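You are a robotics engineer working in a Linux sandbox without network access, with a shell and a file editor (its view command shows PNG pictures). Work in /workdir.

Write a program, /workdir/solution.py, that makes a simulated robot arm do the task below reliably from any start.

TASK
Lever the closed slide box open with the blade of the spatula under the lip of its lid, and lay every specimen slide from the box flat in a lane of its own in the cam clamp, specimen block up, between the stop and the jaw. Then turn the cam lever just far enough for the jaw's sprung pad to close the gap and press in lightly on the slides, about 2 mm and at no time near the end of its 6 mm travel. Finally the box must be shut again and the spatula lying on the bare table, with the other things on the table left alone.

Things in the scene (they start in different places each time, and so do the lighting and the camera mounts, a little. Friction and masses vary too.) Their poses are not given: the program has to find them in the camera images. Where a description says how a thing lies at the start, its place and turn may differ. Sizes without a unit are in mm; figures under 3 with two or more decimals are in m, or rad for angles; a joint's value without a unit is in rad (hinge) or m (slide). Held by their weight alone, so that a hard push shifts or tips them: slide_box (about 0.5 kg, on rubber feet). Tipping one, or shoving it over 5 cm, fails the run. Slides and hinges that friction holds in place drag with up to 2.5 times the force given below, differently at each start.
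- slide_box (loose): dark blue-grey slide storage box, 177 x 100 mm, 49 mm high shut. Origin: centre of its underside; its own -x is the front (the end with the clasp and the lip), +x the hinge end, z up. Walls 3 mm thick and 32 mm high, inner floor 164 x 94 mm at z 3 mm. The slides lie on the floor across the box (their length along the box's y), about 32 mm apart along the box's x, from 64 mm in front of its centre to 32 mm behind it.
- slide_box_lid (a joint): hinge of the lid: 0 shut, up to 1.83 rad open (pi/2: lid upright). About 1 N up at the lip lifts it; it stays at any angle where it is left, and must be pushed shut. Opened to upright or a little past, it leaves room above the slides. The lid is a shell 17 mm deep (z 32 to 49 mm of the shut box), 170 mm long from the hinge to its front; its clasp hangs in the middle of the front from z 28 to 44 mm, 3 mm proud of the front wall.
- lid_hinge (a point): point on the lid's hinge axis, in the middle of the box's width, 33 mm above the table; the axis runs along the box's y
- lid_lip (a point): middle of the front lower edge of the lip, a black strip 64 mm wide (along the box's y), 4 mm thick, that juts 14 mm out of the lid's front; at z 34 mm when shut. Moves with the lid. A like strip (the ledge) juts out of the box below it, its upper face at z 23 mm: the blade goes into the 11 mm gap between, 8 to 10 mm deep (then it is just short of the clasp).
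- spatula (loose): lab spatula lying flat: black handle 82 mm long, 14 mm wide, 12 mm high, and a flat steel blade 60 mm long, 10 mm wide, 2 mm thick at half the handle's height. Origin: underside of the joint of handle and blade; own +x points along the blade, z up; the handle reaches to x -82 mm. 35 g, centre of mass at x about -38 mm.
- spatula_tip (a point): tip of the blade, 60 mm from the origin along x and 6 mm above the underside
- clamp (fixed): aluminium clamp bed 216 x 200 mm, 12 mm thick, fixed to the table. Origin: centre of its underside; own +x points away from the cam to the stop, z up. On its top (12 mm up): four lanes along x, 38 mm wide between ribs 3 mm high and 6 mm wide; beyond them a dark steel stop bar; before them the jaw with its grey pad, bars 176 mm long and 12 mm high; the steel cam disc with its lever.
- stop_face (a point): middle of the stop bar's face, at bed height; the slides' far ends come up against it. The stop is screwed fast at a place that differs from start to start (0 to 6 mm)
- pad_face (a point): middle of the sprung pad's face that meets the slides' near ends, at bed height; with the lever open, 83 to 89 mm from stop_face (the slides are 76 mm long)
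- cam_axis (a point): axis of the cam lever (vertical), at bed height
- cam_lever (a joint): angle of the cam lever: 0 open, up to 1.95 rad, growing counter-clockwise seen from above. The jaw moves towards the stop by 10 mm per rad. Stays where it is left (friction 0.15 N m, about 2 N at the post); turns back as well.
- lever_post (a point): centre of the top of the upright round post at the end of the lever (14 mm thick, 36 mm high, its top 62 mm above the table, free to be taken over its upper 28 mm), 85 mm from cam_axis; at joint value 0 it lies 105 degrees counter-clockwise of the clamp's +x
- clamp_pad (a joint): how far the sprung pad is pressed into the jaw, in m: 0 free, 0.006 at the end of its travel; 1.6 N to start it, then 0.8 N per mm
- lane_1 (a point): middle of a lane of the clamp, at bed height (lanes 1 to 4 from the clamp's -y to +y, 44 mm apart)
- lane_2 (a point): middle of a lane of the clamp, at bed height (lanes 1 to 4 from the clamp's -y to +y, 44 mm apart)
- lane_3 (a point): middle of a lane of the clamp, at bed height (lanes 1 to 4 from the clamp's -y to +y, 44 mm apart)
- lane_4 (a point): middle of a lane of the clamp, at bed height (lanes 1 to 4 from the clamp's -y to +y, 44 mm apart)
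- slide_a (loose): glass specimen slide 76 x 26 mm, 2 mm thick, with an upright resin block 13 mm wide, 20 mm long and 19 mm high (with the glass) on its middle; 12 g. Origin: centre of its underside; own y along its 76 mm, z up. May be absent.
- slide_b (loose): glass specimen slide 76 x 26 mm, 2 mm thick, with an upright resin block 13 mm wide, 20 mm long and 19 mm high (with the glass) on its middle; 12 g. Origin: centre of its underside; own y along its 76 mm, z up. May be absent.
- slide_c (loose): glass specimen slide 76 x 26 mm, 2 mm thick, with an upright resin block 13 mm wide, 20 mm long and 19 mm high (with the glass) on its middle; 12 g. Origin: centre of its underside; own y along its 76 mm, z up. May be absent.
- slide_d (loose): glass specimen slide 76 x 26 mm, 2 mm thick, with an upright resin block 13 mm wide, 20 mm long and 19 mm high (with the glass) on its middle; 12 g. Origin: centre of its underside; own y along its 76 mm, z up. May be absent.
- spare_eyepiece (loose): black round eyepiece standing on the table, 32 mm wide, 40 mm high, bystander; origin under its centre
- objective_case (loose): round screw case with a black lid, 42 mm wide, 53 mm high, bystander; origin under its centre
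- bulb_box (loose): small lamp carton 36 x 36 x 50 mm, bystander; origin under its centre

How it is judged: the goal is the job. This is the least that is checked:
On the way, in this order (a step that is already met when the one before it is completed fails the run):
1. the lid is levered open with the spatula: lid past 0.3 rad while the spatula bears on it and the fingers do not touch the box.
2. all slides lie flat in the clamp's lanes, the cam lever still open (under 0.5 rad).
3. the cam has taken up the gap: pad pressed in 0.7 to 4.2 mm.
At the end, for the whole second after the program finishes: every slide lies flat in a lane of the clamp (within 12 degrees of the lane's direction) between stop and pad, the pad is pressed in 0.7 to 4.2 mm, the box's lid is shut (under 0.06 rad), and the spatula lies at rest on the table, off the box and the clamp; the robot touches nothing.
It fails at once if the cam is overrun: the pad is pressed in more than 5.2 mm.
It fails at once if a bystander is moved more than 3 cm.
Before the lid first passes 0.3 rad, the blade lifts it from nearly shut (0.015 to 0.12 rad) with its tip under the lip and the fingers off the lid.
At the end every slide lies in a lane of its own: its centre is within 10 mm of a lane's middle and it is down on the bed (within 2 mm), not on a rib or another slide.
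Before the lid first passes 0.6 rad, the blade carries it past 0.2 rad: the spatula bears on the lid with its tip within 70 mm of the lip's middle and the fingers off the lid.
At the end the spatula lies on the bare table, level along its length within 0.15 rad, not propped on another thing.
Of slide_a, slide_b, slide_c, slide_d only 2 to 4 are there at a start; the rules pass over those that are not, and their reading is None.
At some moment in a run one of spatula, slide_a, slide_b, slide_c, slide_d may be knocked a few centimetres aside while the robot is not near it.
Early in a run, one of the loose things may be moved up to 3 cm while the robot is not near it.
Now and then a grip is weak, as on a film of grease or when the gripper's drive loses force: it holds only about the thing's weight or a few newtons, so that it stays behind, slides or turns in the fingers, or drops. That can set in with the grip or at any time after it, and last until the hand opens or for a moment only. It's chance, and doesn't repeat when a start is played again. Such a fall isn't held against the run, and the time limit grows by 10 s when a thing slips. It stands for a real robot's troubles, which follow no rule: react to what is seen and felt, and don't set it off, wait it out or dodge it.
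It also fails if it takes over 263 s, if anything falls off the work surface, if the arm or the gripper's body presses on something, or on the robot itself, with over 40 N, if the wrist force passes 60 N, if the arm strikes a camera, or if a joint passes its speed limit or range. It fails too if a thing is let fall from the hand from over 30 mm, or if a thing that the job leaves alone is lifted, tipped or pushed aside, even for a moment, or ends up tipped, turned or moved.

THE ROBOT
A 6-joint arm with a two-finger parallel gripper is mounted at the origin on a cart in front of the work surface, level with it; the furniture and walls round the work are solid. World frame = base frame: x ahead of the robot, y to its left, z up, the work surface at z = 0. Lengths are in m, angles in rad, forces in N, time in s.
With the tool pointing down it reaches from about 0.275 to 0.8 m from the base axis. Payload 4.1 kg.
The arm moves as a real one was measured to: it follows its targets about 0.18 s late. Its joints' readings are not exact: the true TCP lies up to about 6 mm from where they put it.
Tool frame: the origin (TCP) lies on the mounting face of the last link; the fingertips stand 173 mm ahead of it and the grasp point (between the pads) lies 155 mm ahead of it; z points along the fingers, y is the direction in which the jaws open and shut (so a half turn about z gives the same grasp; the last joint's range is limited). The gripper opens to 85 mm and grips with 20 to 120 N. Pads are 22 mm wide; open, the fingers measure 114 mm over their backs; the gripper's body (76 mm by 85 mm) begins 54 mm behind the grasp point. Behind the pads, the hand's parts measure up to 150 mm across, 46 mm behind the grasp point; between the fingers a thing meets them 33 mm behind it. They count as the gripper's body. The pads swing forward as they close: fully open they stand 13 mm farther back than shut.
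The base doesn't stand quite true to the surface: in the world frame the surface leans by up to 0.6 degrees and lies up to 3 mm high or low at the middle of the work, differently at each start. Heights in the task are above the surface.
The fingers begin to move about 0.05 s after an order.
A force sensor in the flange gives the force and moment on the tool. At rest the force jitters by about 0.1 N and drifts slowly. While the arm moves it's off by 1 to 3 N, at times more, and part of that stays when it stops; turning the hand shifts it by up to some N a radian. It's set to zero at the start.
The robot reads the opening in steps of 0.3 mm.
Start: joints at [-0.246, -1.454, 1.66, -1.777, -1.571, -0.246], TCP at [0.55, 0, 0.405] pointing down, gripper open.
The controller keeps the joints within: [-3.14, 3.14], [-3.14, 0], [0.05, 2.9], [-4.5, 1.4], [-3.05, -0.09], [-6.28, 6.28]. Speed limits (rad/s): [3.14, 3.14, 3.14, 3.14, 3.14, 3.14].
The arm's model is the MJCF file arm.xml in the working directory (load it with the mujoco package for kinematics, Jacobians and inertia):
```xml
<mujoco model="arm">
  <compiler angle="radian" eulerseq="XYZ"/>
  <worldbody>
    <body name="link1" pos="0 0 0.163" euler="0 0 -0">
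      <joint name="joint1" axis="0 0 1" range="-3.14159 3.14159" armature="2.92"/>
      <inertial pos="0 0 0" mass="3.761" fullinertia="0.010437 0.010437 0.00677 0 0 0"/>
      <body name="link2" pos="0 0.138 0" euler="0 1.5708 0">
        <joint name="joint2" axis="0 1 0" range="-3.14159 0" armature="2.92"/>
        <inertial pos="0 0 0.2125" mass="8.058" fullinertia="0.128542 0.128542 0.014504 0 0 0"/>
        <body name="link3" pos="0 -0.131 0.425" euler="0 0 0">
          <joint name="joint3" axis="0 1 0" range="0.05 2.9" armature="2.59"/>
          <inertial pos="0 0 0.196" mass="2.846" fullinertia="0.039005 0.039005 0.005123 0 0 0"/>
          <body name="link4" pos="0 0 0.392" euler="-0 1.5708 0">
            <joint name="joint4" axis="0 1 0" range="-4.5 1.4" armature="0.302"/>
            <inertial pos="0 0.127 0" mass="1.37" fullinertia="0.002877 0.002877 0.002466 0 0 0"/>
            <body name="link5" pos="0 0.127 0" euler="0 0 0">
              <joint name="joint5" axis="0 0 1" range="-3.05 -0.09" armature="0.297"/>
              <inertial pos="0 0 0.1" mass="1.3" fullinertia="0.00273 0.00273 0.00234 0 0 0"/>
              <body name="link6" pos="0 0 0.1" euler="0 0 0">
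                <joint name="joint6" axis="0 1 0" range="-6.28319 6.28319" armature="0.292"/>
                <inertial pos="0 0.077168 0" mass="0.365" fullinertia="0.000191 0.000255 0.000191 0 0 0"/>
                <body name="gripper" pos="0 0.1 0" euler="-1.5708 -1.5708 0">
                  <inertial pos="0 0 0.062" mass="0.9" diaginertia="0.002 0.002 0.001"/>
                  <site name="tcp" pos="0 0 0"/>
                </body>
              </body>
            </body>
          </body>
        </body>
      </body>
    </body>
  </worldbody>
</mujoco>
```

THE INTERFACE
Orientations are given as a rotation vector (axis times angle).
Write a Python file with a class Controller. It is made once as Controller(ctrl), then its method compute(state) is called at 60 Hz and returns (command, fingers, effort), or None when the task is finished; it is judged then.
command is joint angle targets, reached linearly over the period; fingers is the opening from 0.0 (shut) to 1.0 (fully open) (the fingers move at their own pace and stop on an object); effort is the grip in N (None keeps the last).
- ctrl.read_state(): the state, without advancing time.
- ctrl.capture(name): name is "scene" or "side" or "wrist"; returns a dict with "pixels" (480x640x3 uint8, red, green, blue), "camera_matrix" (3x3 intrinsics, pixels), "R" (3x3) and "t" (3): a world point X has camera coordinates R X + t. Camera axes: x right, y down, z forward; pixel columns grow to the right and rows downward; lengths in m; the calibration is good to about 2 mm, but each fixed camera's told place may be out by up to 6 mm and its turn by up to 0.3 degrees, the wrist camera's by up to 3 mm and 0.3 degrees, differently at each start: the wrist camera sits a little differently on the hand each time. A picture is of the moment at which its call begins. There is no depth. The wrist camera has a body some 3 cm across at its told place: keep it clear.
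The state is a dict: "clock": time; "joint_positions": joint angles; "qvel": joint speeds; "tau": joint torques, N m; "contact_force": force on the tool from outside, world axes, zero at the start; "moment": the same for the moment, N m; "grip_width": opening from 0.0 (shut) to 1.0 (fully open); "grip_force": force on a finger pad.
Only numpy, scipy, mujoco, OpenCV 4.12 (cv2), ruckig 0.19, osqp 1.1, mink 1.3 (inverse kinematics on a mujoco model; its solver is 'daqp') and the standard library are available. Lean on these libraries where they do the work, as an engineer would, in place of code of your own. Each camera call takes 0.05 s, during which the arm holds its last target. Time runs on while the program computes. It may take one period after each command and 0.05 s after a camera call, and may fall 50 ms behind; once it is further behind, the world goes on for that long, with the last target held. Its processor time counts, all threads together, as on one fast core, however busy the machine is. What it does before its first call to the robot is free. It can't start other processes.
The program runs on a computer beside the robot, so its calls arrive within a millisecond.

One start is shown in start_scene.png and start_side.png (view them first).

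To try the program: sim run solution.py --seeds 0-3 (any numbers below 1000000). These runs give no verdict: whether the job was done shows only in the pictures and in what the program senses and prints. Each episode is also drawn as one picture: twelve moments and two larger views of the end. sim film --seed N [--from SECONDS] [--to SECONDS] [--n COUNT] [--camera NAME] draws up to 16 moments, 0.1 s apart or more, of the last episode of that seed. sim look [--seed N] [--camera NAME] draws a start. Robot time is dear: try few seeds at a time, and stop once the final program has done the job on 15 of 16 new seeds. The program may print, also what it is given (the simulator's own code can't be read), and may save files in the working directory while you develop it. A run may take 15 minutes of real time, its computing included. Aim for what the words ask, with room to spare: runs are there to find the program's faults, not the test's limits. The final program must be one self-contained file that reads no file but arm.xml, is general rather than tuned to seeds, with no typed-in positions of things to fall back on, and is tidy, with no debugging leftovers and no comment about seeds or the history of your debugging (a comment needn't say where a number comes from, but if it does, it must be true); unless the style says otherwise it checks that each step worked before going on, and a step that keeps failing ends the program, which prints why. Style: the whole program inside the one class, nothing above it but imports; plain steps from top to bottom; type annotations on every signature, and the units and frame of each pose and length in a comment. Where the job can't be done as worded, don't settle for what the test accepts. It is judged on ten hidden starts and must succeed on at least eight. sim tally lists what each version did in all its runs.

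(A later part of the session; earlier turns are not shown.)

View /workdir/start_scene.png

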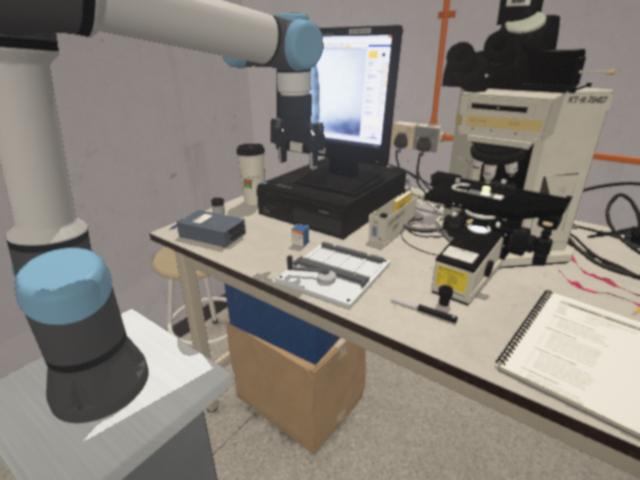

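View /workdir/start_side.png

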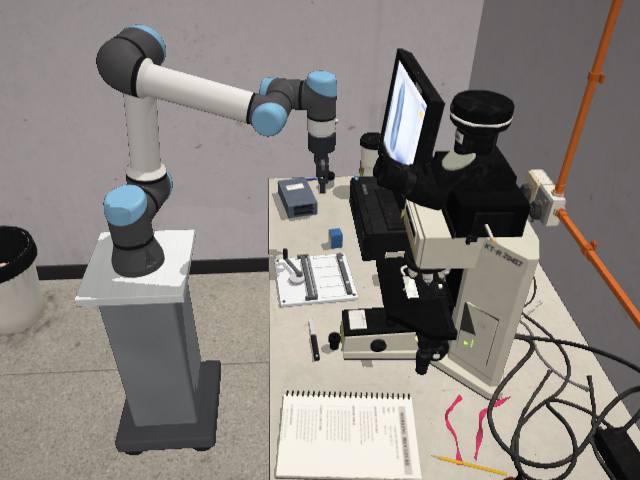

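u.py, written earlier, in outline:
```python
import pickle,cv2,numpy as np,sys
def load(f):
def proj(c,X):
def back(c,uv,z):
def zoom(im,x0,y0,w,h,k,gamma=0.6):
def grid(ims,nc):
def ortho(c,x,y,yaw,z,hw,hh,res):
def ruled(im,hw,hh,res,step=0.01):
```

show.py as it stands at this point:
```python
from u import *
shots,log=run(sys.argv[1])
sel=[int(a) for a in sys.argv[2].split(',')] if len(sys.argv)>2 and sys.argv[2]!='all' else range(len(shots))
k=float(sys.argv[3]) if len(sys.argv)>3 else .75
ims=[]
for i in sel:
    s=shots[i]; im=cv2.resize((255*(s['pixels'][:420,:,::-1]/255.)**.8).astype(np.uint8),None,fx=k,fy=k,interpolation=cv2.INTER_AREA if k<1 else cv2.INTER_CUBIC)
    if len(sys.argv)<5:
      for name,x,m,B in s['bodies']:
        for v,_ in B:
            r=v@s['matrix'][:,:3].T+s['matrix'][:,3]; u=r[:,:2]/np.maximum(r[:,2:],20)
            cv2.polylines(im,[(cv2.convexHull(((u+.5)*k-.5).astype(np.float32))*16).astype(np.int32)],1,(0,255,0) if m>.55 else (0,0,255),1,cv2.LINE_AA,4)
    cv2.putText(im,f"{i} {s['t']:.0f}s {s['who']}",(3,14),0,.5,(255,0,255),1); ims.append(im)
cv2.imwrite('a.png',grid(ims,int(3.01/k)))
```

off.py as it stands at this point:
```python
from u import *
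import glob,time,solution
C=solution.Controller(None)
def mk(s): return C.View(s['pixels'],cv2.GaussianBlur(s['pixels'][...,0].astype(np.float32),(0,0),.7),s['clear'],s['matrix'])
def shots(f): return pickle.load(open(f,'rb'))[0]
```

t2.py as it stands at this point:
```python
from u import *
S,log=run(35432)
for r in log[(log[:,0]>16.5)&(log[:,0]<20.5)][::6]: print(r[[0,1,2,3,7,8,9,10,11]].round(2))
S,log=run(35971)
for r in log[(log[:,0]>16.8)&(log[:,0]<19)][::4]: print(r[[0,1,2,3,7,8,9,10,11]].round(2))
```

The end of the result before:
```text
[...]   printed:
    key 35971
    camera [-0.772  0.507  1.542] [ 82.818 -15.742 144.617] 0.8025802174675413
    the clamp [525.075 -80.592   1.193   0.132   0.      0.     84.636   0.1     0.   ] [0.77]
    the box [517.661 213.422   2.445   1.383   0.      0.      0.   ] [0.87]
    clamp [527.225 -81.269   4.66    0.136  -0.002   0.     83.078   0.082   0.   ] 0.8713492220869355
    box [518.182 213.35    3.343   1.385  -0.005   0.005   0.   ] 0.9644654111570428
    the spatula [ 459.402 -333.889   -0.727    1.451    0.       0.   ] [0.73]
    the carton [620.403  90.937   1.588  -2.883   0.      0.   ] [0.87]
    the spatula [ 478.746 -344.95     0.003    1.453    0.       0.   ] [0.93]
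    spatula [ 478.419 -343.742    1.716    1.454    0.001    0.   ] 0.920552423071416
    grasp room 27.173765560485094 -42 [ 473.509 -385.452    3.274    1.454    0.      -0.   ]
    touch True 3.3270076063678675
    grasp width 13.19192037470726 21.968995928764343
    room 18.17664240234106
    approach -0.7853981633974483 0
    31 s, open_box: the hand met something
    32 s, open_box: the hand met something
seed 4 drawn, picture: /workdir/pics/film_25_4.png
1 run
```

```bash
cd /workdir; python3 - <<'E'
from u import *
S,log=run(35971)
for r in log[(log[:,0]>29.5)&(log[:,0]<32)][::6]: print(r[[0,1,2,3,4,7,8,9,10,11]].round(2))
S,log=run(35432); print([(i,s['who']) for i,s in enumerate(S)])
E
python3 show.py 35971 4,5,10,11,12,13; cp a.png b.png; python3 show.py 35432 15,17,26,28,29,30 1 x
```

View /workdir/a.png

View /workdir/b.png

```text
[ 29.52 429.66 127.55 172.36   0.6    1.55  -4.5   -1.21  10.95  82.26]
[ 29.62 431.02 134.63 177.74   0.6    0.89  -2.85  -0.89  10.95  82.28]
[ 29.72 432.43 141.99 182.73   0.6    1.71  -4.3   -0.3   10.95  82.31]
[ 29.82 433.88 149.58 187.34   0.6    2.05  -4.43   0.27  10.95  82.34]
[ 29.92 435.36 157.38 191.57   0.6    1.17  -4.1    0.11  10.95  82.37]
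[ 30.02 436.88 165.39 195.38   0.6    1.    -4.52   1.58  10.95  82.41]
[ 30.12 438.44 173.58 198.77   0.6    0.3   -5.2    1.26  10.95  82.49]
[ 30.22 440.02 181.93 201.73   0.6    1.32  -4.47   1.85  10.95  82.6 ]
[ 30.32 441.62 190.41 204.28   0.6    0.5   -4.22   2.94  10.95  82.7 ]
[ 30.42 443.25 199.01 206.37   0.6    0.53  -4.82   3.27  10.95  82.82]
[ 30.52 444.89 207.7  208.01   0.6    0.4   -5.3    5.4   10.95  82.92]
[ 30.62 446.54 216.47 209.22   0.6    0.61  -4.9    6.11  10.95  83.02]
[ 30.72 448.19 225.28 209.98   0.6    0.2   -4.91   7.01  10.95  83.15]
[ 30.82 446.95 215.63 209.59   0.6    0.96  -5.17   8.42  10.95  83.28]
[ 30.92 446.95 215.63 209.59   0.6    0.26  -4.39   7.31  10.95  83.21]
[ 31.02 446.95 215.63 209.59   0.6   -0.13  -4.78   7.01  10.95  83.22]
[ 31.12 446.96 215.63 209.56   0.6    0.21  -4.31   7.18  10.95  83.24]
[ 31.22 447.55 215.54 208.04   0.58   2.17  -1.17   0.22  21.89   0.  ]
[ 31.32 449.82 215.22 202.15   0.53   1.79  -1.59   0.7   36.77   0.  ]
[ 31.42 453.98 214.63 191.37   0.42   1.6   -1.42   0.47  51.64   0.  ]
[ 31.52 459.66 213.83 176.65   0.28   0.91  -0.92   1.65  65.96   0.  ]
[ 31.62 465.68 212.98 161.03   0.13   0.69  -1.17   0.83  79.43   0.  ]
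[ 31.72 471.33 212.18 146.39  -0.01  -0.45  -0.04   1.57  85.05   0.  ]
[ 31.82 475.43 211.6  135.76  -0.12  -0.27  -0.03   0.28  85.05   0.  ]
[ 31.92 477.65 211.28 130.02  -0.17  -7.9   -4.76  16.34  85.05   0.  ]
[(0, 'calibrate_camera'), (1, 'survey'), (2, 'survey'), (3, 'survey'), (4, 'measure_clamp'), (5, 'open_box'), (6, 'pick_spatula'), (7, 'pick_spatula'), (8, 'pick_spatula'), (9, 'lever_lid'), (10, 'lever_lid'), (11, 'lever_lid'), (12, 'lever_lid'), (13, 'put_spatula_down'), (14, 'measure_box'), (15, 'load_slides'), (16, 'load_slides'), (17, 'load_slides'), (18, 'load_slides'), (19, 'load_slides'), (20, 'load_slides'), (21, 'load_slides'), (22, 'load_slides'), (23, 'load_slides'), (24, 'load_slides'), (25, 'load_slides'), (26, 'load_slides'), (27, 'load_slides'), (28, 'run'), (29, 'run'), (30, 'side'), (31, 'scene')]
Traceback (most recent call last):
  File "/workdir/show.py", line 7, in <module>
    s=shots[i]; im=cv2.resize((255*(s['pixels'][:420,:,::-1]/255.)**.8).astype(np.uint8),None,fx=k,fy=k,interpolation=cv2.INTER_AREA if k<1 else cv2.INTER_CUBIC)
      ~~~~~^^^
IndexError: list index out of range
```

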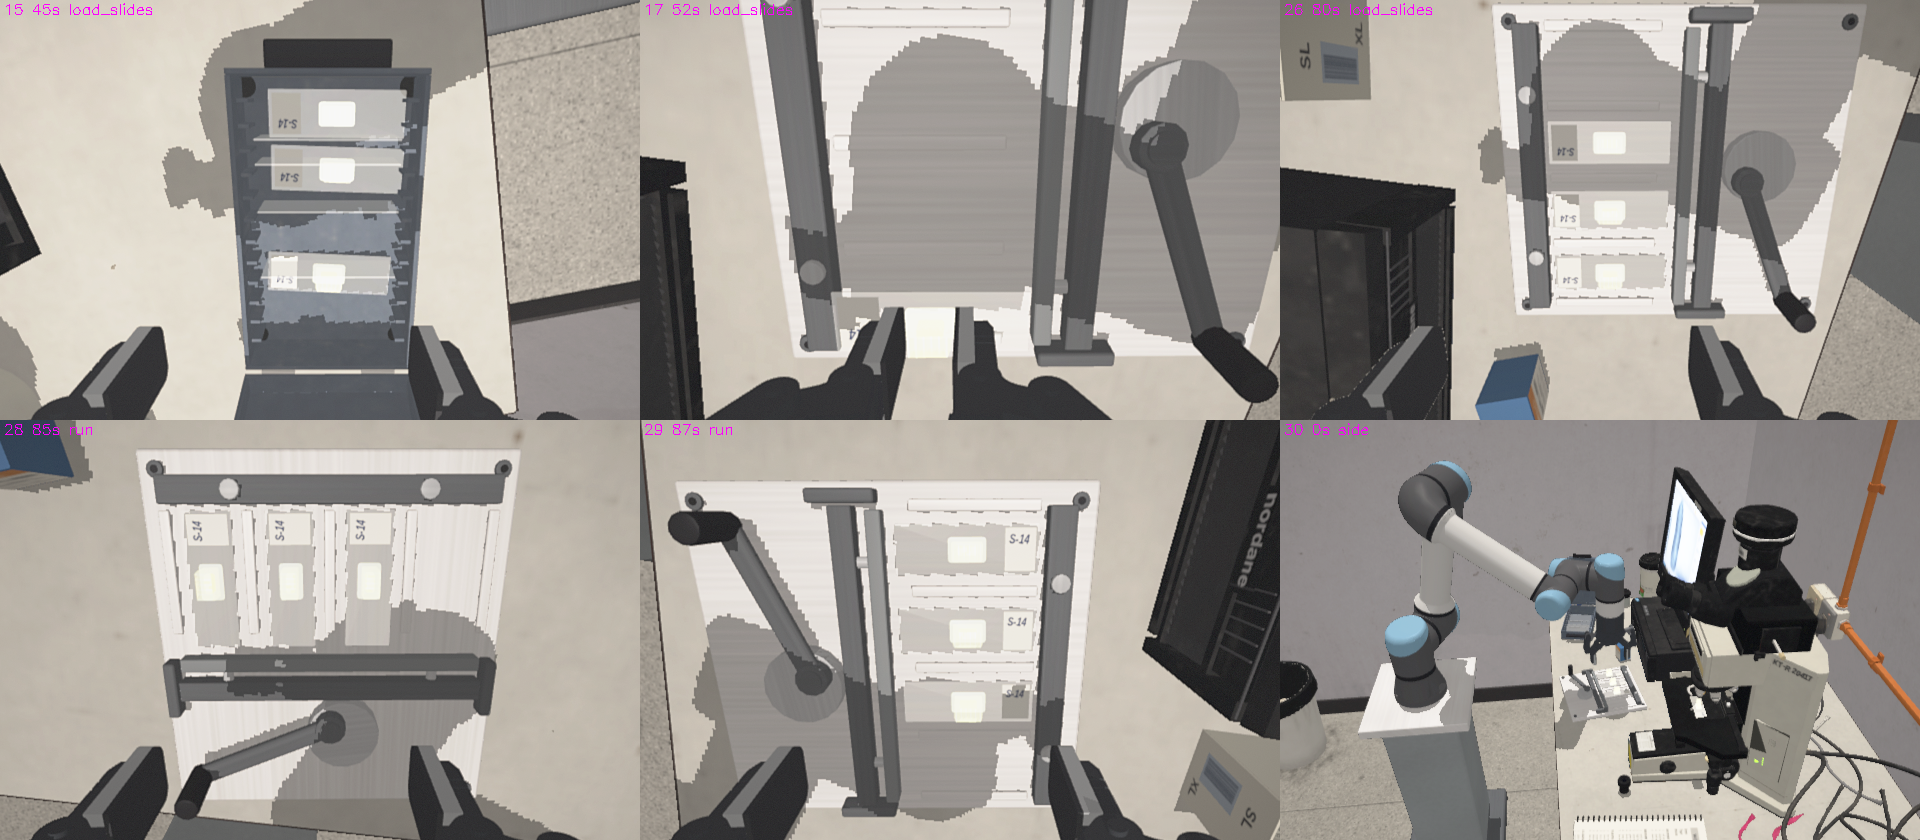

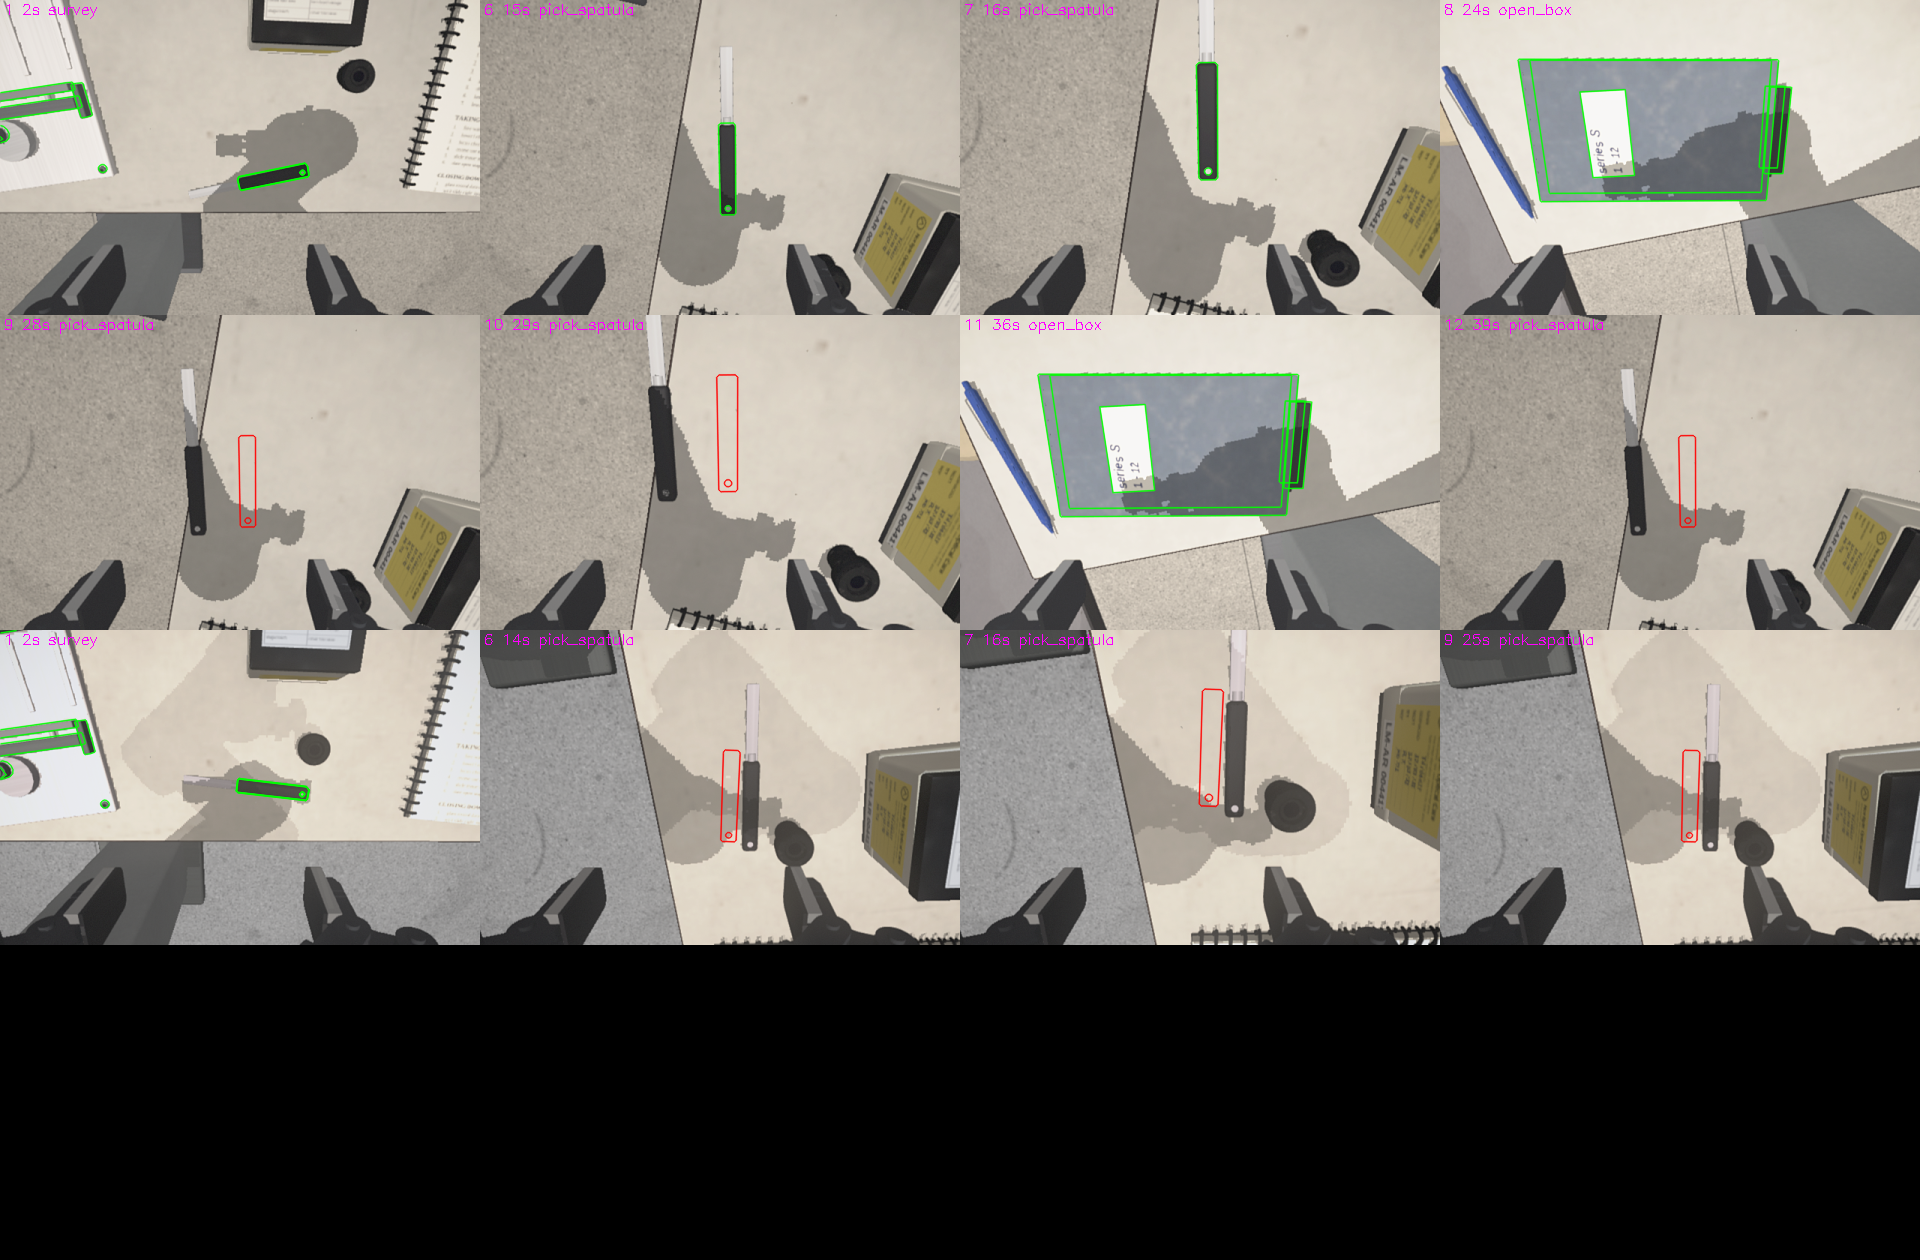

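```bash
cd /workdir; python3 - <<'E'
from u import *
S,log=run(35971)
for r in log[(log[:,0]>25)&(log[:,0]<29.6)][::9]: print(r[[0,1,2,3,4,7,8,9,10,11]].round(2))
E
python3 show.py 35971 4,8,9,10,11 1; sim film --seed 4 --from 28 --to 31 --n 6 --camera wrist
```

View /workdir/a.png

```text
[ 25.02 413.75  46.93  26.74   0.6    1.72  -1.78  -0.06  13.75   5.78]
[ 25.22 413.78  47.1   26.74   0.6    1.54  -1.28   0.    13.75   5.79]
[ 25.37 414.41  50.47  26.76   0.6    1.86  -1.77  -0.14  13.75   5.78]
[ 25.52 415.11  54.16  26.78   0.6    1.93  -2.11  -0.95  13.75   5.78]
[ 25.67 415.8   57.84  26.8    0.6    2.28  -1.73  -0.37  13.75   5.78]
[ 25.82 416.49  61.53  26.82   0.6    2.07  -1.77  -0.43  13.75   5.79]
[ 25.97 416.88  63.64  26.83   0.6    2.25  -1.47  -0.32  13.75   5.79]
[ 26.12 416.88  63.64  26.83   0.6    1.78  -1.35  -0.14  13.75   5.78]
[ 26.27 416.88  63.64  26.83   0.6    2.11  -1.55  -0.15  13.75   5.78]
[ 26.47 416.88  63.64  27.     0.6    1.93  -1.55  -0.42  13.75   5.79]
[ 26.62 416.91  63.61  32.     0.6    1.56  -1.32  -0.33  13.75   5.78]
[ 26.77 416.94  63.62  38.     0.6    2.31  -1.43  -1.16  13.75   5.79]
[ 26.92 417.01  63.82  44.     0.6    1.72  -1.14  -0.54  13.75   5.68]
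[ 27.07 417.12  64.23  49.98   0.6    1.78  -0.9   -0.43  13.75   5.46]
[ 27.22 417.27  64.83  55.95   0.6    2.43  -1.3   -1.85  10.95  82.08]
[ 27.37 417.45  65.62  61.9    0.6    1.86  -1.22  -2.26  10.95  82.09]
[ 27.52 417.63  66.43  66.77   0.6    1.2   -2.66  -1.78  10.95  82.12]
[ 27.67 417.63  66.45  66.92   0.6    1.1   -2.79  -1.98  10.95  82.13]
[ 27.82 417.63  66.45  66.92   0.6    1.36  -3.42  -1.54  10.95  82.14]
[ 27.97 417.63  66.45  66.92   0.6    1.32  -2.91  -1.56  10.95  82.14]
[ 28.17 417.79  67.19  71.13   0.6    1.45  -3.08  -2.41  10.95  82.14]
[ 28.32 418.4   70.07  83.97   0.6    1.63  -4.2   -2.17  10.95  82.13]
[ 28.47 419.2   73.97  96.86   0.6    1.28  -2.69  -1.84  10.95  82.14]
[ 28.62 420.19  78.86 109.41   0.6    0.91  -2.79  -1.94  10.95  82.15]
[ 28.77 421.34  84.65 121.54   0.6    1.34  -3.04  -1.54  10.95  82.16]
[ 28.92 422.67  91.39 133.16   0.6    1.63  -2.59  -1.53  10.95  82.17]
[ 29.07 424.21  99.3  143.98   0.6    1.48  -2.97  -1.61  10.95  82.19]
[ 29.22 425.9  107.99 154.17   0.6    0.81  -3.66  -1.48  10.95  82.22]
[ 29.37 427.72 117.44 163.64   0.6    1.8   -3.94  -1.12  10.95  82.24]
[ 29.52 429.66 127.55 172.36   0.6    1.55  -4.5   -1.21  10.95  82.26]
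picture: /workdir/pics/part_1_4.png
```

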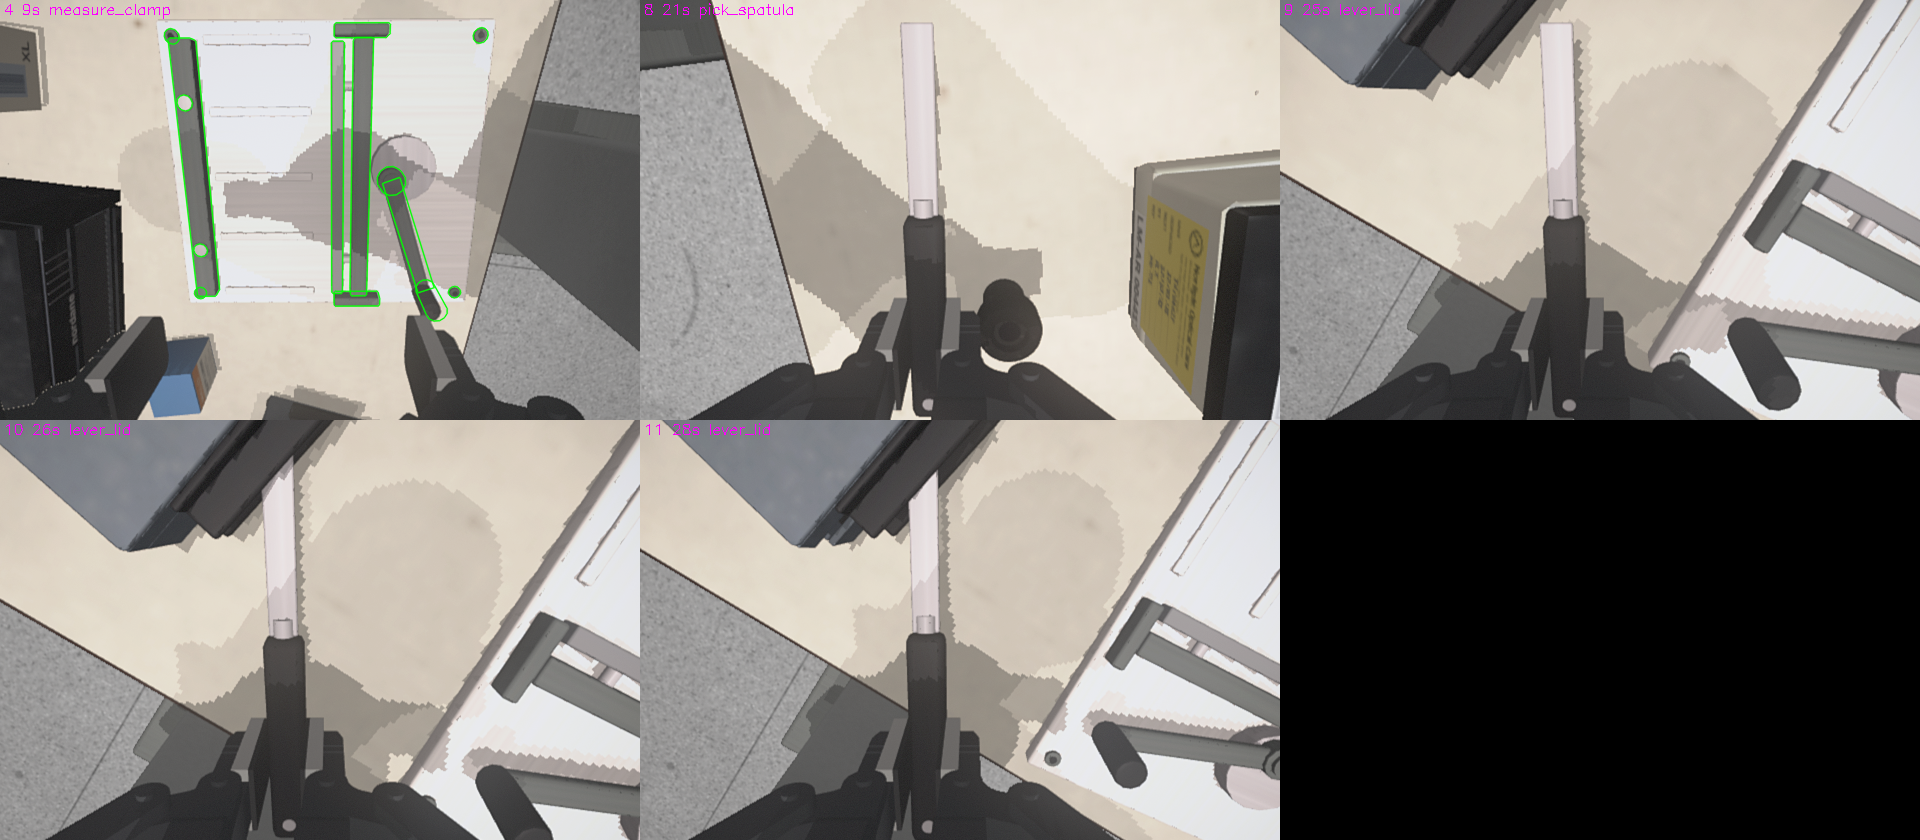

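```bash
cd /workdir; cat > t2.py <<'E'
from off import *
def sh(j): return [(C.block((j[0],j[1]),(-j[2],j[2]),(0,12),j[3]),1),(C.post(j[4],0,j[5],(12,)),-1)]
for key,dz in ((35432,2.9-.5),(35971,3.3-.5)):
    S,_=run(key); x=S[7]['bodies'][-1][1].copy(); x[2]+=dz
    print(C.fit([mk(S[6]),mk(S[7])],sh,np.r_[x,-82,0,7,1.5,-75,2.7],[3,3,0,.05,0,0,2,2,1,0,2,1]))
S,_=run(35432)
for i,pts in ((15,[(337,113),(370,113),(288,100),(560,200)]),(26,[(330,142),(360,142),(285,132),(330,213),(360,213),(290,200),(330,275),(420,100),(330,100)]),(28,[(210,160),(212,200),(222,100),(450,140)])):
    print([S[i]['pixels'][v-1:v+2,u-1:u+2].mean((0,1)).round() for u,v in pts])
S1,_=run(35893); print(S1[15]['pixels'][165,328],S1[15]['pixels'][145,370],S1[15]['pixels'][183,282])
cv2.imwrite('a.png',grid([zoom(S[28]['pixels'],150,70,300,180,3,2),zoom(S[29]['pixels'],220,70,300,240,3,2),zoom(S[26]['pixels'],220,90,300,240,3,2),zoom(run(35971)[0][8]['pixels'],180,190,200,290,2.5,.7)],2))
E
python3 t2.py
```

View /workdir/a.png

```text
(array([ 427.0424, -336.0834,    1.3282,    1.7951,    0.0019,    0.    ,  -81.5995,   -0.64  ,    6.9273,    1.5   ,  -74.539 ,    2.6855]), 0.9440272194540196)
(array([ 478.2669, -343.0631,    4.5156,    1.4534,    0.0014,    0.    ,  -81.62  ,   -0.5742,    6.8943,    1.5   ,  -74.5128,    2.6451]), 0.9269952510919802)
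[array([247., 247., 245.]), array([178., 177., 173.]), array([168., 163., 152.]), array([180., 169., 155.])]
[array([247., 247., 238.]), array([201., 195., 187.]), array([148., 142., 133.]), array([247., 247., 240.]), array([201., 195., 186.]), array([148., 142., 133.]), array([247., 246., 228.]), array([141., 136., 132.]), array([144., 138., 134.])]
[array([245., 245., 232.]), array([185., 180., 171.]), array([230., 224., 215.]), array([220., 214., 207.])]
[246 246 242] [202 202 192] [247 247 244]
```

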